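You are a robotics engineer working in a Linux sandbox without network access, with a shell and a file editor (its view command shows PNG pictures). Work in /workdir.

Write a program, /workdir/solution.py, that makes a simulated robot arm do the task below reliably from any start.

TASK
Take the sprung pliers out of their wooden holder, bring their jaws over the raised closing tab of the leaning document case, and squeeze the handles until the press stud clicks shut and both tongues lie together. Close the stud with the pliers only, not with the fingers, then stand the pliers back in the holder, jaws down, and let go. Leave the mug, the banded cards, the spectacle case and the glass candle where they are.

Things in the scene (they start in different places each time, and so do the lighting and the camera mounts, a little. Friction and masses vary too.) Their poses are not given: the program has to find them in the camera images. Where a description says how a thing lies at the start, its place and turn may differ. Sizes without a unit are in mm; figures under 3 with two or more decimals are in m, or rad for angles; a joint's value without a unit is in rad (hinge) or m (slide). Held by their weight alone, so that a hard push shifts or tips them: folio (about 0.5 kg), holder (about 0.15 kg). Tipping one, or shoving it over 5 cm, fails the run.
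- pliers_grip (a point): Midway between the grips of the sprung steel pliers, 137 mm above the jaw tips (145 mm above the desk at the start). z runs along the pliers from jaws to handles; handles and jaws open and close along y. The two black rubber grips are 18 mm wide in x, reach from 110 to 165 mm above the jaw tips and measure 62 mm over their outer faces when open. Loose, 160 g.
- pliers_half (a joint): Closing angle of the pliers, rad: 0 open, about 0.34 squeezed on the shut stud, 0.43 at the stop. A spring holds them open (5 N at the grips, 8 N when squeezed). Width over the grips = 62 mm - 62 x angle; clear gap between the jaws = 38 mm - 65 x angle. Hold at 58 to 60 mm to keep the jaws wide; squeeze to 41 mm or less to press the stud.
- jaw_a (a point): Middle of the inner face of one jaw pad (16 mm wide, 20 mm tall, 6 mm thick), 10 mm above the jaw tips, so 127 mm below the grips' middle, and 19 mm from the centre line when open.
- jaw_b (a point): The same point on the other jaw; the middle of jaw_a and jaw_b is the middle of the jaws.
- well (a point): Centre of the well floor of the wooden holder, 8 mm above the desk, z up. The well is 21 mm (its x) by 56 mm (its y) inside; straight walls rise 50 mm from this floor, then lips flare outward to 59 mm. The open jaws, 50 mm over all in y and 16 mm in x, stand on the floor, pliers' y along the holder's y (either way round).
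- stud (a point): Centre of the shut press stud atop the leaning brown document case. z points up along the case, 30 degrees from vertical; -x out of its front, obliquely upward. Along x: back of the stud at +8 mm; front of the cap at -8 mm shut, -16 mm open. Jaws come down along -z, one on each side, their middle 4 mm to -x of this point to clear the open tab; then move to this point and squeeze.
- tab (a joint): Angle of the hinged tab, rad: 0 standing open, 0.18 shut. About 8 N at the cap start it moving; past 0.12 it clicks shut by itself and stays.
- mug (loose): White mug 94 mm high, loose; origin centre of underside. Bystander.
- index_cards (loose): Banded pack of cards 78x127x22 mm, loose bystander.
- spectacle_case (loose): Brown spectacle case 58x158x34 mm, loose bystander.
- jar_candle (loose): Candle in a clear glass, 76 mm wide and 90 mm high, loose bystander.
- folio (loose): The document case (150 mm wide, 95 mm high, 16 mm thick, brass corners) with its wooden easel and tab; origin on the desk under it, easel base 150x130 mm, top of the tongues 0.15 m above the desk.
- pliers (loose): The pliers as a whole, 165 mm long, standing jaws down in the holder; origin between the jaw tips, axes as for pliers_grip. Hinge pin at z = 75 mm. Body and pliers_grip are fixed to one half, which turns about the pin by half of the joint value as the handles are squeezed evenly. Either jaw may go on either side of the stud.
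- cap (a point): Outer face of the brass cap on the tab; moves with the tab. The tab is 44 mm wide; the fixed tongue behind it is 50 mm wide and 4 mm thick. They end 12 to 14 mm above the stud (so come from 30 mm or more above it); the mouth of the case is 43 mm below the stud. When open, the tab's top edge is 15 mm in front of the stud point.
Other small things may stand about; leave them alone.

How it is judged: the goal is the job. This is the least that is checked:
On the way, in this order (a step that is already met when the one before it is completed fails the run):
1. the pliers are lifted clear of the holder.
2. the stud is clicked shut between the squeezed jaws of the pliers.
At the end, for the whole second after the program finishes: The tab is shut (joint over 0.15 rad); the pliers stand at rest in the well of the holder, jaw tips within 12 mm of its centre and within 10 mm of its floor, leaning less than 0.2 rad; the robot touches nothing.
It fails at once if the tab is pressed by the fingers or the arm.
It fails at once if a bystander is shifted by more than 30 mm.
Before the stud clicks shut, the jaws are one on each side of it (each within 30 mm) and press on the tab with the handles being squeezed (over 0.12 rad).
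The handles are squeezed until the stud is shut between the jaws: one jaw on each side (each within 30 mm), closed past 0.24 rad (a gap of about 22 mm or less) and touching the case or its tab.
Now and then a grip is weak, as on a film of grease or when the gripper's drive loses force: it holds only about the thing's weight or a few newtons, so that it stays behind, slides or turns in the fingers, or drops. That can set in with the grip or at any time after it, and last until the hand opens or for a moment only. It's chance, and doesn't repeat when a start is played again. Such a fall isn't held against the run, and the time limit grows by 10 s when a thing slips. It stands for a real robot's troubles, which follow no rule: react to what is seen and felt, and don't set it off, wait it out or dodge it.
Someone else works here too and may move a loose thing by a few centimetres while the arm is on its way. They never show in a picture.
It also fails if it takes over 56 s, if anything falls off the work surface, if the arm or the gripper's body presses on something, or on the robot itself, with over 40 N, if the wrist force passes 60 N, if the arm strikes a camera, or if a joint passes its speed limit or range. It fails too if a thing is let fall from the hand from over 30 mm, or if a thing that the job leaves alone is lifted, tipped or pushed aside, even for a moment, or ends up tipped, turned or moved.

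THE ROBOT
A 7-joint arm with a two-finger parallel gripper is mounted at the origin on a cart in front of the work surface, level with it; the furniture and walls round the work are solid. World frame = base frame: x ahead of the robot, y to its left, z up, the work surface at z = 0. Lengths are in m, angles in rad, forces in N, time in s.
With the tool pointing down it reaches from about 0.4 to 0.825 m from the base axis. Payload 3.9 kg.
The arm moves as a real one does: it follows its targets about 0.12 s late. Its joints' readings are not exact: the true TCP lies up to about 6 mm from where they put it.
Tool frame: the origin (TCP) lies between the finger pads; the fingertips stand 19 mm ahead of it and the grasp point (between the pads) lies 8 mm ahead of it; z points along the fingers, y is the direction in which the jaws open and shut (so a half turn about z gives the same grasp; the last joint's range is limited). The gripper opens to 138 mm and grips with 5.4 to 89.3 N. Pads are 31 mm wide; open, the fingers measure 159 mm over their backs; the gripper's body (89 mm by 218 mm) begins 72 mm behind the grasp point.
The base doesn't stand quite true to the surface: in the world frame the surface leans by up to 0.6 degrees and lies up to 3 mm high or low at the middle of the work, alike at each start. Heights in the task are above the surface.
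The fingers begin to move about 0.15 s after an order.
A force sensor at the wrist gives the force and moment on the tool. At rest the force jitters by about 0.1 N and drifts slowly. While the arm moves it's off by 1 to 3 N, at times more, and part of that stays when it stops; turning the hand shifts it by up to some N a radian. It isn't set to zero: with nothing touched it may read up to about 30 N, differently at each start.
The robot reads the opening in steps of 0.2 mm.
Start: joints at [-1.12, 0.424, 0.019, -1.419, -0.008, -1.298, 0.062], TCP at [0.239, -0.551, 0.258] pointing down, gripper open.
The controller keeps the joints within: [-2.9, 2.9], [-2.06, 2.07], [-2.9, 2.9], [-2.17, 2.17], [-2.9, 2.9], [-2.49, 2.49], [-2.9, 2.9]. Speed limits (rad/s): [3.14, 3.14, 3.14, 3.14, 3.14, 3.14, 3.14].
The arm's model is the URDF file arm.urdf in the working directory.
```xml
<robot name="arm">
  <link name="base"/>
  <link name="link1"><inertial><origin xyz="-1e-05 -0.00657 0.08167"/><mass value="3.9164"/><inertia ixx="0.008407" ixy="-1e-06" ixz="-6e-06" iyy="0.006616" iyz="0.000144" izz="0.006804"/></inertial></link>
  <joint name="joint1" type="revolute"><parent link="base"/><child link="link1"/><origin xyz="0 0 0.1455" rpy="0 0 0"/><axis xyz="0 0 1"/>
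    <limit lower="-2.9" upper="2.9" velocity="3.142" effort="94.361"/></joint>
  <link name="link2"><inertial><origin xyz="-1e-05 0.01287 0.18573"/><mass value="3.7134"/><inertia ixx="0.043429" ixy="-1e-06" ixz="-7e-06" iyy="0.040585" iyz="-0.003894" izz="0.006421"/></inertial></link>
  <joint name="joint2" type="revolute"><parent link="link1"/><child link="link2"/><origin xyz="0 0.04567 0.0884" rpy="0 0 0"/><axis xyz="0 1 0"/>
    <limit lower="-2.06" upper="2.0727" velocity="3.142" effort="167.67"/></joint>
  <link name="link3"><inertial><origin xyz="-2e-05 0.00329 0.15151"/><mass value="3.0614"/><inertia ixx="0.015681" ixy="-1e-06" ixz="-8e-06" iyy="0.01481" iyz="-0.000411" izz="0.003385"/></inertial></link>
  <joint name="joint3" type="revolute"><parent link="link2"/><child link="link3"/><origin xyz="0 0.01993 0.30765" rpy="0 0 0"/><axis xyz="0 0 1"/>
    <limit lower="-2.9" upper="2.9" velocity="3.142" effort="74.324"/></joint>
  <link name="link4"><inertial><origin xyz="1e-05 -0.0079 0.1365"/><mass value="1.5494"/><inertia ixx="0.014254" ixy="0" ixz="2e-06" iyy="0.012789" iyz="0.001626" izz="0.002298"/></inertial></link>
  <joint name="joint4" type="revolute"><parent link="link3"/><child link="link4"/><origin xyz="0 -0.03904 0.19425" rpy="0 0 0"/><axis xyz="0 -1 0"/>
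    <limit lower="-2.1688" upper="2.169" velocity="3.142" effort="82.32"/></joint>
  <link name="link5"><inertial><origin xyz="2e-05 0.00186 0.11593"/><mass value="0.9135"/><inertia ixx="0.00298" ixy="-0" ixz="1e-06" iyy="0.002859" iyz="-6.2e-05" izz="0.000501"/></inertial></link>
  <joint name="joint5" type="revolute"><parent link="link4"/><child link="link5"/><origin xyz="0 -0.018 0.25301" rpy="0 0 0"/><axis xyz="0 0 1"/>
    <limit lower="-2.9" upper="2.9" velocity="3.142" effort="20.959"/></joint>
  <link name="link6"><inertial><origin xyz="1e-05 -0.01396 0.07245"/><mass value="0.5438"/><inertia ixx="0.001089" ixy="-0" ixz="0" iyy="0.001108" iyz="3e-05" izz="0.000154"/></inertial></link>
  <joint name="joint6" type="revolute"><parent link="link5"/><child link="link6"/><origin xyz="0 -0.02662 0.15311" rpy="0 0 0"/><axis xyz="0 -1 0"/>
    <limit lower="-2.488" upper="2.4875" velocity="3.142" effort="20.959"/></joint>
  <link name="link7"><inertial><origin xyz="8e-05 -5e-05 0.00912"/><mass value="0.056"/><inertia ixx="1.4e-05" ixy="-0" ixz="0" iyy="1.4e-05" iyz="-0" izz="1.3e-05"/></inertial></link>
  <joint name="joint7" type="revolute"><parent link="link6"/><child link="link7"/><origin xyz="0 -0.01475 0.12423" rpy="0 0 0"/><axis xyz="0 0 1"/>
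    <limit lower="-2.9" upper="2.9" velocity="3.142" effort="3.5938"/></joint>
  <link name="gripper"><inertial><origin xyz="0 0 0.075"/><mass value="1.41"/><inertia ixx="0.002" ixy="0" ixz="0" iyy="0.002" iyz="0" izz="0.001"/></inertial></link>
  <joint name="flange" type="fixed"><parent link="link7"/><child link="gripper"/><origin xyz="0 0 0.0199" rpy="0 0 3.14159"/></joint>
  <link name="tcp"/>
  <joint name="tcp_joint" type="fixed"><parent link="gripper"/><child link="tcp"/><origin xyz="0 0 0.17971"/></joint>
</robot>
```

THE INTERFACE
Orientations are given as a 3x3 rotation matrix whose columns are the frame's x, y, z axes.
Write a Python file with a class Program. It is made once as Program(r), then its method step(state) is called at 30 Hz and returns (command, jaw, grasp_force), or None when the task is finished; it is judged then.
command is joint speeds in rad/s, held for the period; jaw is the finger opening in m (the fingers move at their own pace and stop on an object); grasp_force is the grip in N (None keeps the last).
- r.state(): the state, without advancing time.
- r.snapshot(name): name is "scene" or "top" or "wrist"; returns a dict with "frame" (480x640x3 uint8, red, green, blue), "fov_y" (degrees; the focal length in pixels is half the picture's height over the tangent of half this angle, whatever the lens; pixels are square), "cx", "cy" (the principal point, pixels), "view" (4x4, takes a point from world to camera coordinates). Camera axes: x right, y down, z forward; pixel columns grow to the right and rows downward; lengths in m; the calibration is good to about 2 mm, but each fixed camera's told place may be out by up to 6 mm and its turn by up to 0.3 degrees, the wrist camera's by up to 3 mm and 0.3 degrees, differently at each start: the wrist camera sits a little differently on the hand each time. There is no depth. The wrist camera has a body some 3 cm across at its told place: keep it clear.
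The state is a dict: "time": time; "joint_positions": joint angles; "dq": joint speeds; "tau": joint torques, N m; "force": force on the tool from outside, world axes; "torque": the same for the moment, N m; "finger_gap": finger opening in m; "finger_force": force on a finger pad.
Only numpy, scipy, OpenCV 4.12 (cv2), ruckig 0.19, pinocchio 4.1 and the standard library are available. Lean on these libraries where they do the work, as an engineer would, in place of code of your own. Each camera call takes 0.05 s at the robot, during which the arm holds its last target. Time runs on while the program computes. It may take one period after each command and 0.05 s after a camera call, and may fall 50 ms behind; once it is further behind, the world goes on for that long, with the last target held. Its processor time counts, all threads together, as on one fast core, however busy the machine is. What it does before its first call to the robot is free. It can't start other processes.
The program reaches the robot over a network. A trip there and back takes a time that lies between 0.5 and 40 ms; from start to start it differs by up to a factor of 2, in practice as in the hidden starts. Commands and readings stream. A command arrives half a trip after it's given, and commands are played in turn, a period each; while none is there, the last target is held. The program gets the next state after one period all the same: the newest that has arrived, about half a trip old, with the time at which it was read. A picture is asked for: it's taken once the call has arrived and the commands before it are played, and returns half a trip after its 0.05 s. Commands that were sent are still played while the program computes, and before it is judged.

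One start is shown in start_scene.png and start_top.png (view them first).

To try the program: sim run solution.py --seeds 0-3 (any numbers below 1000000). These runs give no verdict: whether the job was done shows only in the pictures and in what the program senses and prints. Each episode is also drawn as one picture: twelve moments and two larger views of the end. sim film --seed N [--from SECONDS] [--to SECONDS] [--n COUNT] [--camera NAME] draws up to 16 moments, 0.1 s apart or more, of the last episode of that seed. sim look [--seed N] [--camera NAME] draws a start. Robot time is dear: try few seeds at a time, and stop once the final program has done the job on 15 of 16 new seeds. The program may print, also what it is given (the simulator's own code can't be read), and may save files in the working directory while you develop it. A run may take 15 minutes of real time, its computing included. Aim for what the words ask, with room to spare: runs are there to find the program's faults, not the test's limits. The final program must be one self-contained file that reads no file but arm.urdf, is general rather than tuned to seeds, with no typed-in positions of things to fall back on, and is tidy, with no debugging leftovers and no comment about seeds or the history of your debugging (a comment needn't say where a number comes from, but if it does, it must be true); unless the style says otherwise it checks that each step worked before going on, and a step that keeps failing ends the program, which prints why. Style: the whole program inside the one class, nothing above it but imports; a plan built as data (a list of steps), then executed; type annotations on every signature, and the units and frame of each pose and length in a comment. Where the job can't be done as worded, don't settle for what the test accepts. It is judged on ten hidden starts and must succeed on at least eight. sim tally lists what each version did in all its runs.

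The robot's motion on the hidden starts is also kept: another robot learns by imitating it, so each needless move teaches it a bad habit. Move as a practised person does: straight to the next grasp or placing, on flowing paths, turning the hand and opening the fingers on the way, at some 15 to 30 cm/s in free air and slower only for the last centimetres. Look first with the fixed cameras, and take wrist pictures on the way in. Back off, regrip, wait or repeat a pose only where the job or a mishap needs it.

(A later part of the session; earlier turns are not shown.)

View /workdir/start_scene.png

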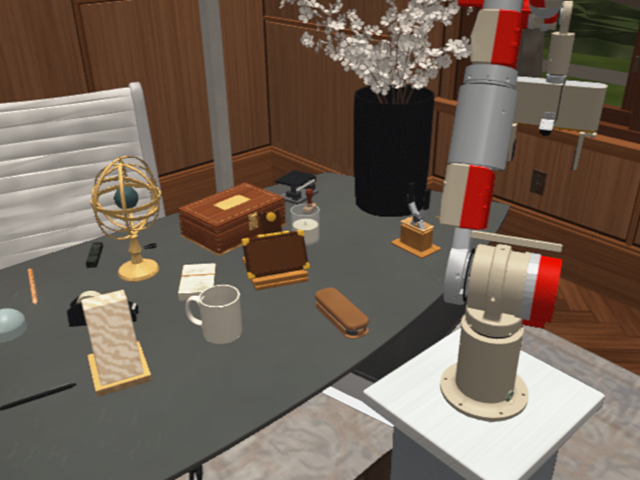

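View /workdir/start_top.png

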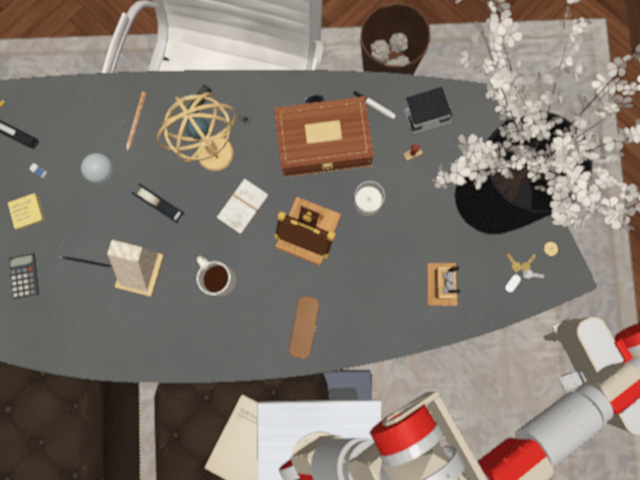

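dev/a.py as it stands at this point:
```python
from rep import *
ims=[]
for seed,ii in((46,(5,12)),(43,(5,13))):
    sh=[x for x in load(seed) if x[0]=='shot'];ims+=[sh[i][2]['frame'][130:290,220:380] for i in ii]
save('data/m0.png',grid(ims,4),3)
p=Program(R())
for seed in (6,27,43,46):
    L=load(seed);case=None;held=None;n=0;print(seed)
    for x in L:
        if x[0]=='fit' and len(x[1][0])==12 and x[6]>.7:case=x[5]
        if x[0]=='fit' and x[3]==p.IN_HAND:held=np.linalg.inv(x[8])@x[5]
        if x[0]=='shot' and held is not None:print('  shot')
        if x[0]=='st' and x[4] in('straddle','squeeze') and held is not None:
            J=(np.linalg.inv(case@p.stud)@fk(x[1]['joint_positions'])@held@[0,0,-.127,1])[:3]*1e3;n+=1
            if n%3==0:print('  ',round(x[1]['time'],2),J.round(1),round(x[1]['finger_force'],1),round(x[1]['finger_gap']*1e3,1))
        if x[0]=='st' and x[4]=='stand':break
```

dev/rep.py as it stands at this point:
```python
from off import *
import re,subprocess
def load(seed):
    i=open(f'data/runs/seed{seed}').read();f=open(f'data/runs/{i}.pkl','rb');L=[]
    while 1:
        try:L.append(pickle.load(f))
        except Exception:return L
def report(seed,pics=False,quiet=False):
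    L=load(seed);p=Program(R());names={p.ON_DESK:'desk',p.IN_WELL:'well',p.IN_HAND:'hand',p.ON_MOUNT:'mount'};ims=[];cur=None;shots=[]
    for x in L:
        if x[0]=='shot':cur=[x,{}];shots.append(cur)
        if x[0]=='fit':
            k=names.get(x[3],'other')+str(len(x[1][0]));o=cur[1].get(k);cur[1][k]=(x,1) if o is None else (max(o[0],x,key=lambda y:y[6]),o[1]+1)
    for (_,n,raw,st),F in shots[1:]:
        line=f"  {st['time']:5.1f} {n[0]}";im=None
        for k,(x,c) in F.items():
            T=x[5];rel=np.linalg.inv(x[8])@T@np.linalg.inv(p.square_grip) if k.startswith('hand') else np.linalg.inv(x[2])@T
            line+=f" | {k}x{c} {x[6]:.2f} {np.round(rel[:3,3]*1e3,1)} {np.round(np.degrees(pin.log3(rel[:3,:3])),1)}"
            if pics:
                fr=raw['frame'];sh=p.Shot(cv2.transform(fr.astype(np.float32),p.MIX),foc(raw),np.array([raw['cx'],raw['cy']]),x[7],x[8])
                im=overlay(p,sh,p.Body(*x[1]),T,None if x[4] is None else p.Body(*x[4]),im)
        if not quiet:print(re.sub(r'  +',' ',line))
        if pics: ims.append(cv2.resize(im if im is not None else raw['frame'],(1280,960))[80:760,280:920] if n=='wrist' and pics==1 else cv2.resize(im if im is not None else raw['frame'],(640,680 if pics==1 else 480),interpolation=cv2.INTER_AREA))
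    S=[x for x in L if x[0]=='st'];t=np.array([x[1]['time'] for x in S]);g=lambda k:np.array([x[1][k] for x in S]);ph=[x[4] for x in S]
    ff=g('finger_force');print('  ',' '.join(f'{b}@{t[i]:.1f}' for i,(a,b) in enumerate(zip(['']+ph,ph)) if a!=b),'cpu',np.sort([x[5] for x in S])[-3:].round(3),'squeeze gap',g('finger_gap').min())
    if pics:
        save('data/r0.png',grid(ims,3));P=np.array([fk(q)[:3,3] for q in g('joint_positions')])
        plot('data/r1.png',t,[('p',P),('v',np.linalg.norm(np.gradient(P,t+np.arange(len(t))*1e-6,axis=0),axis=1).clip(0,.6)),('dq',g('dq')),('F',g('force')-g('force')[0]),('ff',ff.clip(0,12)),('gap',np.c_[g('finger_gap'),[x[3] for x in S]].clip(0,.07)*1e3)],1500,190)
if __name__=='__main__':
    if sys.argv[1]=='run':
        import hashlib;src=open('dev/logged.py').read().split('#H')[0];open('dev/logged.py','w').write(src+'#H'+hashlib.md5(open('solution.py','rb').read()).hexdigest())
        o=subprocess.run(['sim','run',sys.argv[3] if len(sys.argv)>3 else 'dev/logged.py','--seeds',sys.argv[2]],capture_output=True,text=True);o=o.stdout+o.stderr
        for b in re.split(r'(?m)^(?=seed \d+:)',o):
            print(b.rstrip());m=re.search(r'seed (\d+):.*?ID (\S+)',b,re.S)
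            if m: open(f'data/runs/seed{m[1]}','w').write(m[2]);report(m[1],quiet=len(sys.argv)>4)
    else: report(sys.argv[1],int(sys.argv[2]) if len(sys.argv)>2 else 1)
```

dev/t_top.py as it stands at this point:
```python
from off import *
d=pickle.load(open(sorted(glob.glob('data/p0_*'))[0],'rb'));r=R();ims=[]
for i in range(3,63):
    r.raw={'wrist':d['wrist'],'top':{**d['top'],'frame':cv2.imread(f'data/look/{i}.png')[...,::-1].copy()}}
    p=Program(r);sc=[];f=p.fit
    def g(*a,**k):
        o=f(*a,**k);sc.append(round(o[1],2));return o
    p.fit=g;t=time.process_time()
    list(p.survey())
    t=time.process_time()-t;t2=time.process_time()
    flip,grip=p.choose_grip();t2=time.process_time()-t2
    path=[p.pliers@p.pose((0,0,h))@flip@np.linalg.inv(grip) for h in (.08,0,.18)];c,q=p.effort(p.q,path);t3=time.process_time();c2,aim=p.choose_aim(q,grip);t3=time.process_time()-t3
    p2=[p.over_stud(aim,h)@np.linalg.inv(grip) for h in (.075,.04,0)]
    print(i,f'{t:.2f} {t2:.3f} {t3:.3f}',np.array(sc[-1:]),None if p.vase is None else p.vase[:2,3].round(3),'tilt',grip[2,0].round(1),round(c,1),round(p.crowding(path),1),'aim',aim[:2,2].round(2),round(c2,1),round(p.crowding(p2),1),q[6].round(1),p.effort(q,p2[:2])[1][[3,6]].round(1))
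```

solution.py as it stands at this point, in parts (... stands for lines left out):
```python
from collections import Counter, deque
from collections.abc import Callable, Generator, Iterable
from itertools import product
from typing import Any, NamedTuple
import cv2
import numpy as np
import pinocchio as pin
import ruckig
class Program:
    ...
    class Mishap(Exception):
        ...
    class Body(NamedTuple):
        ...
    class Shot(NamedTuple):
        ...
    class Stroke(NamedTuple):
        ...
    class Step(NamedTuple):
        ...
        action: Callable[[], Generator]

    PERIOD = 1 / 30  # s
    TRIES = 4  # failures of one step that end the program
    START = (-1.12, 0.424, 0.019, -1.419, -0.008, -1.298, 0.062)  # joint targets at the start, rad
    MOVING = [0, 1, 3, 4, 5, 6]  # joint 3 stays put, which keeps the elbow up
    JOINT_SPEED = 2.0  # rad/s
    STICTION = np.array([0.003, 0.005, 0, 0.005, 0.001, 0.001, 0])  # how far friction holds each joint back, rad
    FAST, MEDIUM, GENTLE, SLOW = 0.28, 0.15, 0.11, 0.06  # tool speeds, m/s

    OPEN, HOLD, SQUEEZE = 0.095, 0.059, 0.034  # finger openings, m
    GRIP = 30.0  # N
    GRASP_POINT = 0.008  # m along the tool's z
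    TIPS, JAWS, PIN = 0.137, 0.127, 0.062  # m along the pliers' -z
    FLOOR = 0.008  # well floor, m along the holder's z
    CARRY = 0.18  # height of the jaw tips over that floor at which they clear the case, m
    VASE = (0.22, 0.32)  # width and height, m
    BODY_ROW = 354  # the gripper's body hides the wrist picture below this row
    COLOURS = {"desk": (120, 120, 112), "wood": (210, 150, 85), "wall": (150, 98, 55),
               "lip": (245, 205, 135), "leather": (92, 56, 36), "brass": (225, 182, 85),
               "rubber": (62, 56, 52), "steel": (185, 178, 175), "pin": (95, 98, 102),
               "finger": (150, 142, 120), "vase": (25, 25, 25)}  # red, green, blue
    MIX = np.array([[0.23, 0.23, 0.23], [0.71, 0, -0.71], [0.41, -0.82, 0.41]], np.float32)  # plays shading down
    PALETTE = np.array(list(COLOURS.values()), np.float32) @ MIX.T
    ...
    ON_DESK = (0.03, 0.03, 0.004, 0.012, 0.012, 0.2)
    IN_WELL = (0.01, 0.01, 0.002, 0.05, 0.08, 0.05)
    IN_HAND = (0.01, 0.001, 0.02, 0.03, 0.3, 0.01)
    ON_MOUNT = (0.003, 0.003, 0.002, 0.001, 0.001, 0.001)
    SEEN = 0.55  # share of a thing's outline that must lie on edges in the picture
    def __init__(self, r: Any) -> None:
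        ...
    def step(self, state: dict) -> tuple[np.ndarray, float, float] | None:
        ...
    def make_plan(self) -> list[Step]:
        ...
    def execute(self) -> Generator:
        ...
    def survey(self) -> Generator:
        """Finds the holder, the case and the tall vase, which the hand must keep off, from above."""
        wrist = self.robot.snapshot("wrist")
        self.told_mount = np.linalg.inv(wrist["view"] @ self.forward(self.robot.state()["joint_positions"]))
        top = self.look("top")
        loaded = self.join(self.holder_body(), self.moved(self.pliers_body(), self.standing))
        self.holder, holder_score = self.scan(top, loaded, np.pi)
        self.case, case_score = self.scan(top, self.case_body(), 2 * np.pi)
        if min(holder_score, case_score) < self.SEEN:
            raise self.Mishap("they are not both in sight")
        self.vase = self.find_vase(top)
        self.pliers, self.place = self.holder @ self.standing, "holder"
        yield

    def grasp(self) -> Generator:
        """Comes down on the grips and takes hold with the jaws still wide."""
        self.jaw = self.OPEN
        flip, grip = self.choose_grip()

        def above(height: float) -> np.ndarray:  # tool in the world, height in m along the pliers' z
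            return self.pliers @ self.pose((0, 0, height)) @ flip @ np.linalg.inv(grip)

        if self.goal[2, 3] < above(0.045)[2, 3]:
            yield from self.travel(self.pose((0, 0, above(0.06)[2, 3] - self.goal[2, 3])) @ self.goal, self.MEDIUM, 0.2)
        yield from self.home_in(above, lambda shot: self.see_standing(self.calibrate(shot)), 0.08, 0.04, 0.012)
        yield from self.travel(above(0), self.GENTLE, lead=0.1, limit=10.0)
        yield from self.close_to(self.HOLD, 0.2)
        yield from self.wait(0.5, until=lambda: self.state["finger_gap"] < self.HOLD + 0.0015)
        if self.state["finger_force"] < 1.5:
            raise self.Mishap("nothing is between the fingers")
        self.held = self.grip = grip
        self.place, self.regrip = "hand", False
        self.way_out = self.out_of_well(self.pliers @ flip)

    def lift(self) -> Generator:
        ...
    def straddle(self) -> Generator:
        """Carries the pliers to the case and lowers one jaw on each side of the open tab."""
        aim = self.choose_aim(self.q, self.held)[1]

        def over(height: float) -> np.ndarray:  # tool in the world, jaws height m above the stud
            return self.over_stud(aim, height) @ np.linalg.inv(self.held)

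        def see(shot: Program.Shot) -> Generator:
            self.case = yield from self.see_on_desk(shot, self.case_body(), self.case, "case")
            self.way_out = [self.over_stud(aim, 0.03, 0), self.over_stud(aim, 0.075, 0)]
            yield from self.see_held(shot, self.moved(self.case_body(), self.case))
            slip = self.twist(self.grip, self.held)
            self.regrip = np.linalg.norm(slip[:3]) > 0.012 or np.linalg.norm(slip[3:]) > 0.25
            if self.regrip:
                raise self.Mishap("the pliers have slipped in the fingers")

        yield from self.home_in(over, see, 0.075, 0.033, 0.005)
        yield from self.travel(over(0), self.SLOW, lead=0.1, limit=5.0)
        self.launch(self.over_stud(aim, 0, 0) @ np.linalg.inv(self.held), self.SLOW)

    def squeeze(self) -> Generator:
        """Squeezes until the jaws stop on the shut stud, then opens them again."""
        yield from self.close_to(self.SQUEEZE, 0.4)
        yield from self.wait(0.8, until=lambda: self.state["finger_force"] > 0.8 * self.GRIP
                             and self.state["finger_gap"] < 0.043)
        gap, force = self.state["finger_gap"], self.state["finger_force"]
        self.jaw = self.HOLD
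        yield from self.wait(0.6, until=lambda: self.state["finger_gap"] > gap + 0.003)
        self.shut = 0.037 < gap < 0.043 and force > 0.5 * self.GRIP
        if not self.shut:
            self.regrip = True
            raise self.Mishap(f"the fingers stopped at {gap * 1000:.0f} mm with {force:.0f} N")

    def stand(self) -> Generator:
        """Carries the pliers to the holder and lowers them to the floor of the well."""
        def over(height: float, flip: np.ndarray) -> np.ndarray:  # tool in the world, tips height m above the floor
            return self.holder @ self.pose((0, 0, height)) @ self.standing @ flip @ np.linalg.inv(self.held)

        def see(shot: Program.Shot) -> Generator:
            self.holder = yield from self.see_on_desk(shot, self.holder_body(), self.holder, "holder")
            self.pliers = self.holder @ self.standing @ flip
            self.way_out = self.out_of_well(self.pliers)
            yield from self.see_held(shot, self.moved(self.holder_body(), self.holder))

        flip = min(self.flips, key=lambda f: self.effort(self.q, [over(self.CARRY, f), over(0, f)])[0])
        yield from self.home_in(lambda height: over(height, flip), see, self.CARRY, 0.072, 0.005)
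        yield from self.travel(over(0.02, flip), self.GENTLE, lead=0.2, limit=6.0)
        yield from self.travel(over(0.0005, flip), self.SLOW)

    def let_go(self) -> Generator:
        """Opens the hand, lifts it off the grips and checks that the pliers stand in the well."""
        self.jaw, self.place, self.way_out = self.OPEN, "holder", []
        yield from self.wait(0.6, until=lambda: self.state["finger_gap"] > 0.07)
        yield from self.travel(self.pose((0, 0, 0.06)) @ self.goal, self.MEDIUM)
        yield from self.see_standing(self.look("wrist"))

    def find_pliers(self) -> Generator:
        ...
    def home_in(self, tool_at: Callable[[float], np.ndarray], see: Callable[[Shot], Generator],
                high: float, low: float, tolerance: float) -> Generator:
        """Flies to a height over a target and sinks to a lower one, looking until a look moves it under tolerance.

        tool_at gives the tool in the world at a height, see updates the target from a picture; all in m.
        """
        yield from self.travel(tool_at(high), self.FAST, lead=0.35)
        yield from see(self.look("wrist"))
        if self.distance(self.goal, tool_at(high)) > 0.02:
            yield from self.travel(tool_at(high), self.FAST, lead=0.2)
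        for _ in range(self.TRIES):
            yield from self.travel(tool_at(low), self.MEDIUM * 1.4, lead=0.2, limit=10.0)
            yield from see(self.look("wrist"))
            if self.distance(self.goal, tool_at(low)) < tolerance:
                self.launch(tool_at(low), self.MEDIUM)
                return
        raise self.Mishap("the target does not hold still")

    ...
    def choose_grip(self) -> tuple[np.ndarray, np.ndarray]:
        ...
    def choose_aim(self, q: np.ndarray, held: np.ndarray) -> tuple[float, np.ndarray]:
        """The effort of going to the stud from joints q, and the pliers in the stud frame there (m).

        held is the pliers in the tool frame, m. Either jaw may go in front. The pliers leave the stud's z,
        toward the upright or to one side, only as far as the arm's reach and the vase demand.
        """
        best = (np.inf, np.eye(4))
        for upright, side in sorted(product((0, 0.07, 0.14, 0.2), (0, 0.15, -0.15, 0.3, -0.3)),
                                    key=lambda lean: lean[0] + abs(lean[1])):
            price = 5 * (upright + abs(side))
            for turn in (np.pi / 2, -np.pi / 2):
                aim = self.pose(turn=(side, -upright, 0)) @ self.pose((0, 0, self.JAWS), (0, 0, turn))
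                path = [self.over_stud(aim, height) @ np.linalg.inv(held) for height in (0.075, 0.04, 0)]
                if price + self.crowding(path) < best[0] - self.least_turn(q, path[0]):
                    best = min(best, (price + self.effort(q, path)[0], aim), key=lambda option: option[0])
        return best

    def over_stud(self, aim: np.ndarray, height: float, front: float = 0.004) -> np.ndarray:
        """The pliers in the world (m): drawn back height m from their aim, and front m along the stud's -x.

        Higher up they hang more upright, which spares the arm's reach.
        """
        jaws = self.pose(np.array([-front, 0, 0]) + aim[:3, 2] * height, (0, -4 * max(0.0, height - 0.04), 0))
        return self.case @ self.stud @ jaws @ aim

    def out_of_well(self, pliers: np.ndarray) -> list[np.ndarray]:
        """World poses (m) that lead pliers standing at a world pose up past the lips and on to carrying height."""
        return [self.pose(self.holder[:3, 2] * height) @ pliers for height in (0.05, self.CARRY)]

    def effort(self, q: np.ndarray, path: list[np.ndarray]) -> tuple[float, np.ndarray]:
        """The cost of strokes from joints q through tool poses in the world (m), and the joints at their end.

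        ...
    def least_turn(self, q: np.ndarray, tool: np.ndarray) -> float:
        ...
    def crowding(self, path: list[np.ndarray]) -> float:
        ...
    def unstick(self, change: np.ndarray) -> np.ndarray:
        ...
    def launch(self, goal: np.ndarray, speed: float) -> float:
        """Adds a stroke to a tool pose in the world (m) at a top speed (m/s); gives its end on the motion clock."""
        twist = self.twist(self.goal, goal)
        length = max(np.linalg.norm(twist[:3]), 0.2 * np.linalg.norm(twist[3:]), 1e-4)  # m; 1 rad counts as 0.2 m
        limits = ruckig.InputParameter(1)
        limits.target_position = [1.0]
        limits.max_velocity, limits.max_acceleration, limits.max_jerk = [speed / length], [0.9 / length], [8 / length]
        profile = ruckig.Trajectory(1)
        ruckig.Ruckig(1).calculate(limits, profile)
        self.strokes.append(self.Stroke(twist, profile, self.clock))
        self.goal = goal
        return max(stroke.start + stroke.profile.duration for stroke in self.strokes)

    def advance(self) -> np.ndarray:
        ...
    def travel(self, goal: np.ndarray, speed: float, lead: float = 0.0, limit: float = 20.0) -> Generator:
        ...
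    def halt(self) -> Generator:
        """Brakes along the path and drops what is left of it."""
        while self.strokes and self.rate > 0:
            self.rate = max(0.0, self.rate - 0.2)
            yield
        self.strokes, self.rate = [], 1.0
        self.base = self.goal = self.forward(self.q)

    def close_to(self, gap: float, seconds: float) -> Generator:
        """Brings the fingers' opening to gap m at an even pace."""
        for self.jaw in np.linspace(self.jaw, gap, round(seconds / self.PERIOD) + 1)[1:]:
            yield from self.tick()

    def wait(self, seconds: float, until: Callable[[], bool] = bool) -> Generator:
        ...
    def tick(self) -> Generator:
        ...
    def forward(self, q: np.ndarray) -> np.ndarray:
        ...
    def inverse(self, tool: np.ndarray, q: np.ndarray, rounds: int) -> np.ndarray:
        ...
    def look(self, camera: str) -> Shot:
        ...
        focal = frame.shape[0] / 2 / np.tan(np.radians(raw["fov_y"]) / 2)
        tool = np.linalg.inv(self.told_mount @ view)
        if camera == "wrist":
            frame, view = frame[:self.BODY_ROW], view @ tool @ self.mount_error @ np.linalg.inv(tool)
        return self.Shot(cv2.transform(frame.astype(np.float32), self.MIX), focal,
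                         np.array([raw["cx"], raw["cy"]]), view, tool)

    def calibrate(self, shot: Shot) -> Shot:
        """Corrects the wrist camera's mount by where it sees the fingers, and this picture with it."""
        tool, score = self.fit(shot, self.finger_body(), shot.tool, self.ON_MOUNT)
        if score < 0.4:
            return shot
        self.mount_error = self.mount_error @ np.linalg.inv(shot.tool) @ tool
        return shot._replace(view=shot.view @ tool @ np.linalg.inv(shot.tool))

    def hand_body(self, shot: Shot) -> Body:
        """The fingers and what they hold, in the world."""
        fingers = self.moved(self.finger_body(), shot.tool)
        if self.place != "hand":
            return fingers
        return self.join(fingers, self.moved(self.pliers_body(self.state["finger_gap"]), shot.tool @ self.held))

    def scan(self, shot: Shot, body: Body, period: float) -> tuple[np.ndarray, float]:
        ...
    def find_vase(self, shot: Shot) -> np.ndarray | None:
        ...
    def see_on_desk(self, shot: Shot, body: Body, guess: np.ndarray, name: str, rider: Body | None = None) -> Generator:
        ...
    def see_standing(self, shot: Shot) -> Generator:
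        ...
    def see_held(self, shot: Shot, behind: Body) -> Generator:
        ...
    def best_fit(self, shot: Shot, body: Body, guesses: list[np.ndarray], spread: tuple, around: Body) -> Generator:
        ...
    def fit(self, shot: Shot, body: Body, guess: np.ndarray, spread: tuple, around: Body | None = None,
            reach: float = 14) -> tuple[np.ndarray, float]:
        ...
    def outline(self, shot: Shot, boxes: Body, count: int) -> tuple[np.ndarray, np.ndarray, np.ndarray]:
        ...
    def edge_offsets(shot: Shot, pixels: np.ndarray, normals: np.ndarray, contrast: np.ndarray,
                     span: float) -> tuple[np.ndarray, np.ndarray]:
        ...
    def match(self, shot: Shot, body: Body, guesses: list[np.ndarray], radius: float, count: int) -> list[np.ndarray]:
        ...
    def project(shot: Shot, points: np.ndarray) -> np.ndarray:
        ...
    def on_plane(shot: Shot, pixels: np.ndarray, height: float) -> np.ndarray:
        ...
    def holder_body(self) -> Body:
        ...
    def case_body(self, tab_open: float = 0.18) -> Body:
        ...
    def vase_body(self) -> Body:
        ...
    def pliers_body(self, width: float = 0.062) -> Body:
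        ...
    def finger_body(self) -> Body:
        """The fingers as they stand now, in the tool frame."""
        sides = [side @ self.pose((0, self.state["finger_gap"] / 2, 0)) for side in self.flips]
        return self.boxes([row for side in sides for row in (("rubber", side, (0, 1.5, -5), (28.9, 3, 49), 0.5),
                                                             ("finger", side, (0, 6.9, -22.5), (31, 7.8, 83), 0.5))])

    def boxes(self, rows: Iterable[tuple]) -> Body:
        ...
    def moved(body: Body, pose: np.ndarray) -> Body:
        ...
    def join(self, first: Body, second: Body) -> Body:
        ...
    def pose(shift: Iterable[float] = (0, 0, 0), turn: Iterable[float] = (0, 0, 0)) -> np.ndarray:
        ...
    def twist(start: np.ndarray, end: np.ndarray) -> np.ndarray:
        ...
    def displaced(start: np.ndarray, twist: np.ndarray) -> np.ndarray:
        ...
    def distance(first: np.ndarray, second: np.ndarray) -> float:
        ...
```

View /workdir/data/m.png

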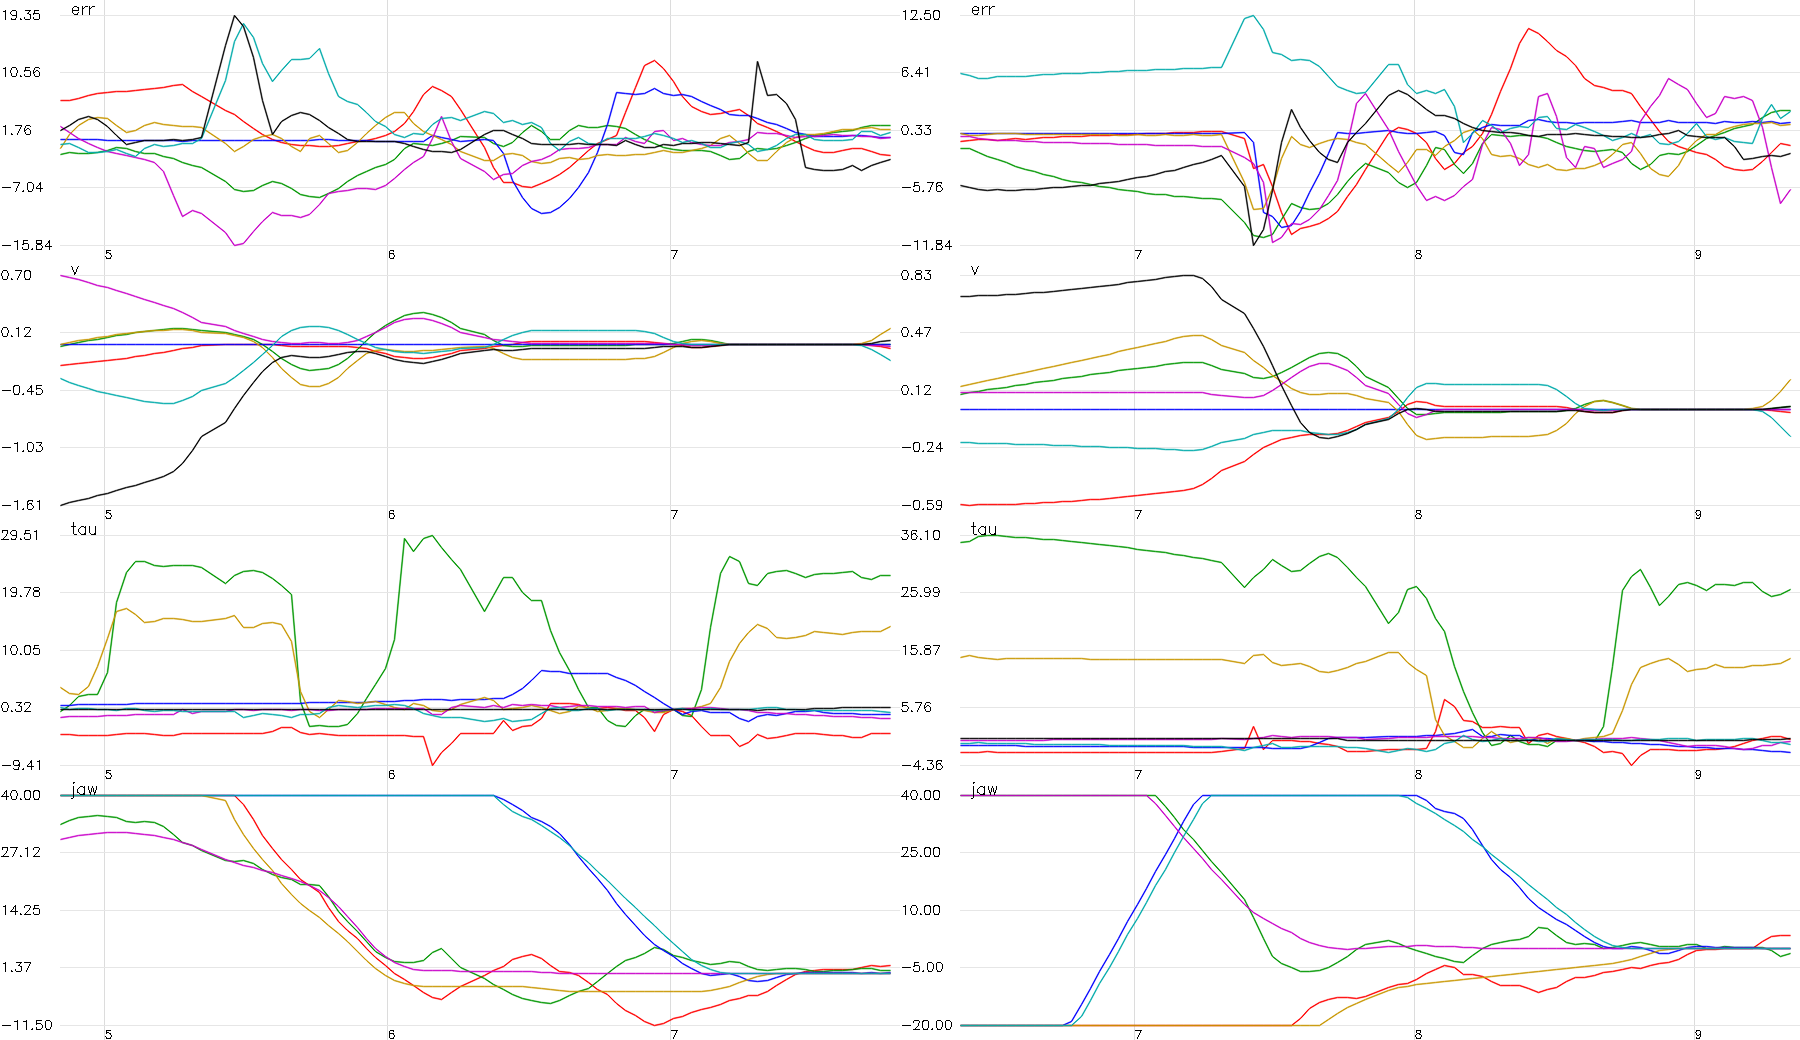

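```bash
cd /workdir; python3 - <<'E'
s=open('solution.py').read()
def rep(a,b):
    global s
    assert a in s,a
    s=s.replace(a,b)
def cut(a,b,new):
    global s
    i=s.index(a);j=s.index(b,i);s=s[:i]+new+s[j:]
rep("np.array([0.003, 0.005, 0, 0.005, 0.001, 0.001, 0])","np.array([0, 0.005, 0, 0.005, 0, 0, 0])")
rep("""        limits.max_velocity, limits.max_acceleration, limits.max_jerk = [speed / length], [0.9 / length], [8 / length]
""","""        limits.max_velocity, limits.max_acceleration, limits.max_jerk = ([k * speed / length] for k in (1, 3.2, 28))
""")
cut("    def over_stud(","    def out_of_well(",'''    def over_stud(self, aim: np.ndarray, height: float, front: float = 0.004) -> np.ndarray:
        """The pliers in the world (m), front m along the stud's -x from their aim and raised by height m.

        They rise along their own length until the jaws are off the tongues, then straight up.
        """
        along = min(height, 0.035)
        return (self.pose((0, 0, height - along)) @ self.case @ self.stud @ self.pose((-front, 0, 0))
                @ aim @ self.pose((0, 0, along)))

''')
rep("for height in (0.075, 0.04, 0)]","for height in (0.07, 0.035, 0)]")
rep("[self.over_stud(aim, 0.03, 0), self.over_stud(aim, 0.075, 0)]","[self.over_stud(aim, 0.035, 0), self.over_stud(aim, 0.07, 0)]")
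rep("""see, 0.075, 0.033, 0.005)
""","""see, 0.07, 0.034, 0.005)
        yield from self.wait(0.6, until=self.on_target)
""")
rep("self.travel(tool_at(low), self.MEDIUM * 1.4, lead=0.2, limit=10.0)","self.travel(tool_at(low), min(self.FAST, 0.06 + 1.6 * (high - low)), lead=0.15, limit=10.0)")
rep("self.launch(tool_at(low), self.MEDIUM)","self.launch(tool_at(low), self.GENTLE)")
rep('''    def close_to(''','''    def on_target(self) -> bool:
        """Whether the arm has caught up, judged at the jaws."""
        now, goal = (tool @ self.held @ self.pose((0, 0, -self.JAWS))
                     for tool in (self.forward(self.state["joint_positions"]), self.goal))
        return self.distance(now, goal) < 0.0025

    def close_to(''')
rep("""        yield from self.wait(0.8, until=lambda: self.state["finger_force"] > 0.8 * self.GRIP
                             and self.state["finger_gap"] < 0.043)
""","""        yield from self.wait(0.8, until=lambda: self.state["finger_force"] > 0.9 * self.GRIP
                             and self.state["finger_gap"] < 0.046)
""")
rep("0.037 < gap < 0.043 and force > 0.5 * self.GRIP","0.037 < gap < 0.046 and force > 0.7 * self.GRIP")
rep("over(0.0005, flip)","over(0.0015, flip)")
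rep("lambda shot: self.see_standing(self.calibrate(shot))","self.see_standing")
cut('        wrist = self.robot.snapshot("wrist")','        top = self.look("top")',"        self.calibrate()\n")
cut("    def calibrate(","    def hand_body(",'''    def calibrate(self) -> None:
        """Finds the wrist camera's mount, and corrects it by where the camera sees the fingers."""
        self.told_mount = self.mount_error = np.eye(4)
        shot = self.look("wrist")
        tool = self.forward(self.robot.state()["joint_positions"])
        self.told_mount = np.linalg.inv(shot.view @ tool)
        fingers, score = max((self.fit(shot, self.finger_body(), tool @ self.pose((0, 0, depth)), self.ON_MOUNT, reach=10)
                              for depth in (0, -0.003, -0.006)), key=lambda f: f[1])
        if score > 0.4:
            self.mount_error = np.linalg.inv(tool) @ fingers

''')
rep("""("rubber", side, (0, 1.5, -5), (28.9, 3, 49), 0.5)""","""("rubber", side, (0, 1.2, -5.3), (28.3, 3.2, 48.2), 0.5)""")
rep("""("finger", side, (0, 6.9, -22.5), (31, 7.8, 83), 0.5)""","""("finger", side, (0, 6.9, -22), (29.5, 8.2, 85), 0.5)""")
open('solution.py','w').write(s)
E
cat > dev/a.py <<'E'
from rep import *
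r=R()
for seed in (4,5,6,27,43,46):
    sh=[x for x in load(seed) if x[0]=='shot'];r.raw={'wrist':sh[0][2]};r.st=sh[0][3];p=Program(r);f=p.fit
    def g(*a,**k):
        o=f(*a,**k);print(round(o[1],2),end=' ');return o
    p.fit=g;p.calibrate();print(p.mount_error[:3,3]*1e3)
E
python3 dev/a.py; sed -i 's/(.075,.04,0)/(.07,.035,0)/' dev/t_top.py; python3 dev/t_top.py | grep -v "aim \[0. 0.\]"
python3 - <<'E'
s=open('dev/logged.py').read().split('#H')[0]
s+='''    def squeeze(s):
        g=super().squeeze()
        for _ in g:
            yield
        yield from s.wait(.1)
        s.look('wrist')
'''
open('dev/logged.py','w').write(s)
s=open('dev/rep.py').read()
s=s.replace("    if pics:\n        save(","""    try:
        i=ph.index('squeeze');j=[k for k,x in enumerate(L) if x is S[i]][0];case=[x[5] for x in L[:j] if x[0]=='fit' and len(x[1][0])==12 and x[6]>.6][-1];held=[np.linalg.inv(x[8])@x[5] for x in L[:j] if x[0]=='fit' and x[3]==p.IN_HAND][-1]
        J=np.array([(np.linalg.inv(case@p.stud)@fk(a)@held@[0,0,-.127,1])[:3]*1e3 for a in g('joint_positions')[max(0,i-45):i]]);m=J[:,2]<25
        print('   jaw x while entering',J[m,0].min().round(1),J[m,0].max().round(1),'max pad force',ff[i-m.sum():i].max().round(1))
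    except Exception as e: print('   no squeeze',e)
    if pics:
        save(""")
open('dev/rep.py','w').write(s)
E
python3 dev/rep.py run 7-12 dev/logged.py q
```

```text
0.51 0.72 0.73 [ 0.4054 -0.2875 -1.339 ]
0.48 0.64 0.61 [ 2.3276  0.4879 -2.5091]
0.63 0.66 0.67 [-0.403   0.4681 -5.5164]
0.71 0.69 0.69 [ 0.112   1.4621 -2.0504]
0.49 0.74 0.74 [ 2.2349 -0.451  -3.9419]
0.36 0.54 0.57 [ 1.6993 -0.5213 -3.9837]
6 0.28 0.052 0.008 [0.63] [ 0.654 -0.483] tilt 0.0 1.9 0.0 aim [-0.14  0.  ] 2.2 0.0 1.3 [-1.1  2.3]
17 0.28 0.073 0.010 [0.64] [ 0.672 -0.496] tilt 0.0 2.1 0.0 aim [-0.07  0.  ] 2.2 0.0 1.4 [-0.8  2.3]
22 0.28 0.053 0.009 [0.55] [ 0.628 -0.492] tilt 0.0 1.9 0.0 aim [-0.07  0.  ] 1.9 0.0 1.0 [-1.1  2. ]
24 0.28 0.092 0.013 [0.66] [ 0.663 -0.507] tilt 0.0 2.1 0.0 aim [-0.07  0.  ] 2.2 0.0 1.3 [-0.7  2. ]
25 0.30 0.042 0.007 [0.54] [ 0.65  -0.475] tilt 0.0 0.5 0.0 aim [-0.07  0.  ] 1.7 0.0 0.2 [-1.2 -1. ]
35 0.28 0.064 0.011 [0.64] [ 0.645 -0.486] tilt 0.0 2.0 0.0 aim [-0.07  0.  ] 2.4 0.0 0.6 [-1.2 -0.9]
43 0.26 0.071 0.012 [0.55] [ 0.67  -0.487] tilt 0.0 0.9 0.0 aim [-0.14  0.15] 3.5 0.0 0.7 [-0.7  2.2]
45 0.26 0.063 0.008 [0.58] [ 0.643 -0.478] tilt 0.0 2.3 0.0 aim [-0.07  0.  ] 2.0 0.1 1.6 [-1.   2.4]
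46 0.26 0.123 0.022 [0.63] [ 0.671 -0.503] tilt 0.0 0.9 0.0 aim [-0.2  -0.15] 3.7 0.0 0.4 [-0.7  1.9]
50 0.26 0.098 0.018 [0.55] [ 0.639 -0.494] tilt 0.0 0.9 0.0 aim [-0.14  0.  ] 2.7 0.0 0.3 [-0.7 -1. ]
57 0.29 0.078 0.012 [0.6] [ 0.634 -0.504] tilt 0.0 2.0 0.0 aim [-0.07  0.  ] 2.6 0.0 0.8 [-0.7  2.3]
59 0.26 0.047 0.010 [0.55] [ 0.644 -0.465] tilt 0.0 1.7 0.0 aim [-0.07  0.  ] 2.1 0.0 1.1 [-1.3  2.4]

seed 7: ran (14.77 s, 0.29 s of it while the program computed)
  peaks (forces smoothed over 0.04 s; joint_speed as a share of its limit): {'wrist_N': 7.51, 'joint_speed': 0.32}
  printed:
    ID 2909_22802657
    13.5 s: the stud is shut and the pliers stand in the holder.
   survey@0.0 grasp@0.4 lift@4.2 straddle@5.4 squeeze@7.7 lift@8.5 stand@9.3 let_go@12.3 @13.5 cpu [0.011 0.034 0.326] squeeze gap 0.040977
   jaw x while entering -4.7 -2.2 max pad force 4.7
seed 8: ran (17.77 s, 0.26 s of it while the program computed)
  peaks (forces smoothed over 0.04 s; joint_speed as a share of its limit): {'wrist_N': 8.0, 'joint_speed': 0.27}
  printed:
    ID 2910_22802822
    16.5 s: the stud is shut and the pliers stand in the holder.
   survey@0.0 grasp@0.4 lift@5.4 straddle@6.6 squeeze@9.9 lift@10.7 stand@11.4 let_go@15.3 @16.5 cpu [0.012 0.05  0.311] squeeze gap 0.040977
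   jaw x while entering -4.7 -3.8 max pad force 4.7
seed 9: ran (18.84 s, 0.27 s of it while the program computed)
  peaks (forces smoothed over 0.04 s; joint_speed as a share of its limit): {'wrist_N': 5.76, 'joint_speed': 0.29}
  printed:
    ID 2915_22802771
    17.5 s: the stud is shut and the pliers stand in the holder.
   survey@0.0 grasp@0.4 lift@5.7 straddle@6.9 squeeze@10.6 lift@11.4 stand@12.2 let_go@16.4 @17.5 cpu [0.011 0.051 0.305] squeeze gap 0.040977
   jaw x while entering -6.5 -1.9 max pad force 4.7
seed 10: ran (14.96 s, 0.25 s of it while the program computed)
  peaks (forces smoothed over 0.04 s; joint_speed as a share of its limit): {'wrist_N': 7.67, 'joint_speed': 0.23}
  printed:
    ID 2914_22802771
    13.7 s: the stud is shut and the pliers stand in the holder.
   survey@0.0 grasp@0.4 lift@3.6 straddle@4.8 squeeze@7.5 lift@8.3 stand@9.1 let_go@12.5 @13.7 cpu [0.01  0.035 0.29 ] squeeze gap 0.040977
   jaw x while entering -5.0 -2.7 max pad force 4.7
seed 11: ran (20.14 s, 0.25 s of it while the program computed)
  peaks (forces smoothed over 0.04 s; joint_speed as a share of its limit): {'wrist_N': 9.57, 'joint_speed': 0.3}
  printed:
    ID 2942_22819556
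    18.8 s: the stud is shut and the pliers stand in the holder.
   survey@0.0 grasp@0.4 lift@5.8 straddle@7.0 squeeze@11.2 lift@12.0 stand@12.7 let_go@17.7 @18.8 cpu [0.01  0.058 0.305] squeeze gap 0.040819999999999995
   jaw x while entering -4.6 -3.0 max pad force 4.7
seed 12: ran (18.57 s, 0.23 s of it while the program computed)
  peaks (forces smoothed over 0.04 s; joint_speed as a share of its limit): {'wrist_N': 6.5, 'joint_speed': 0.28}
  printed:
    ID 2945_22820685
    17.3 s: the stud is shut and the pliers stand in the holder.
seed 7 drawn, picture: /workdir/pics/film_18_7.png
seed 8 drawn, picture: /workdir/pics/film_18_8.png
seed 9 drawn, picture: /workdir/pics/film_18_9.png
seed 10 drawn, picture: /workdir/pics/film_18_10.png
seed 11 drawn, picture: /workdir/pics/film_18_11.png
seed 12 drawn, picture: /workdir/pics/film_18_12.png
6 run
   survey@0.0 grasp@0.4 lift@5.6 straddle@6.8 squeeze@10.4 lift@11.1 stand@11.9 let_go@16.1 @17.3 cpu [0.012 0.053 0.273] squeeze gap 0.041134
   jaw x while entering -5.0 -3.5 max pad force 4.7
```

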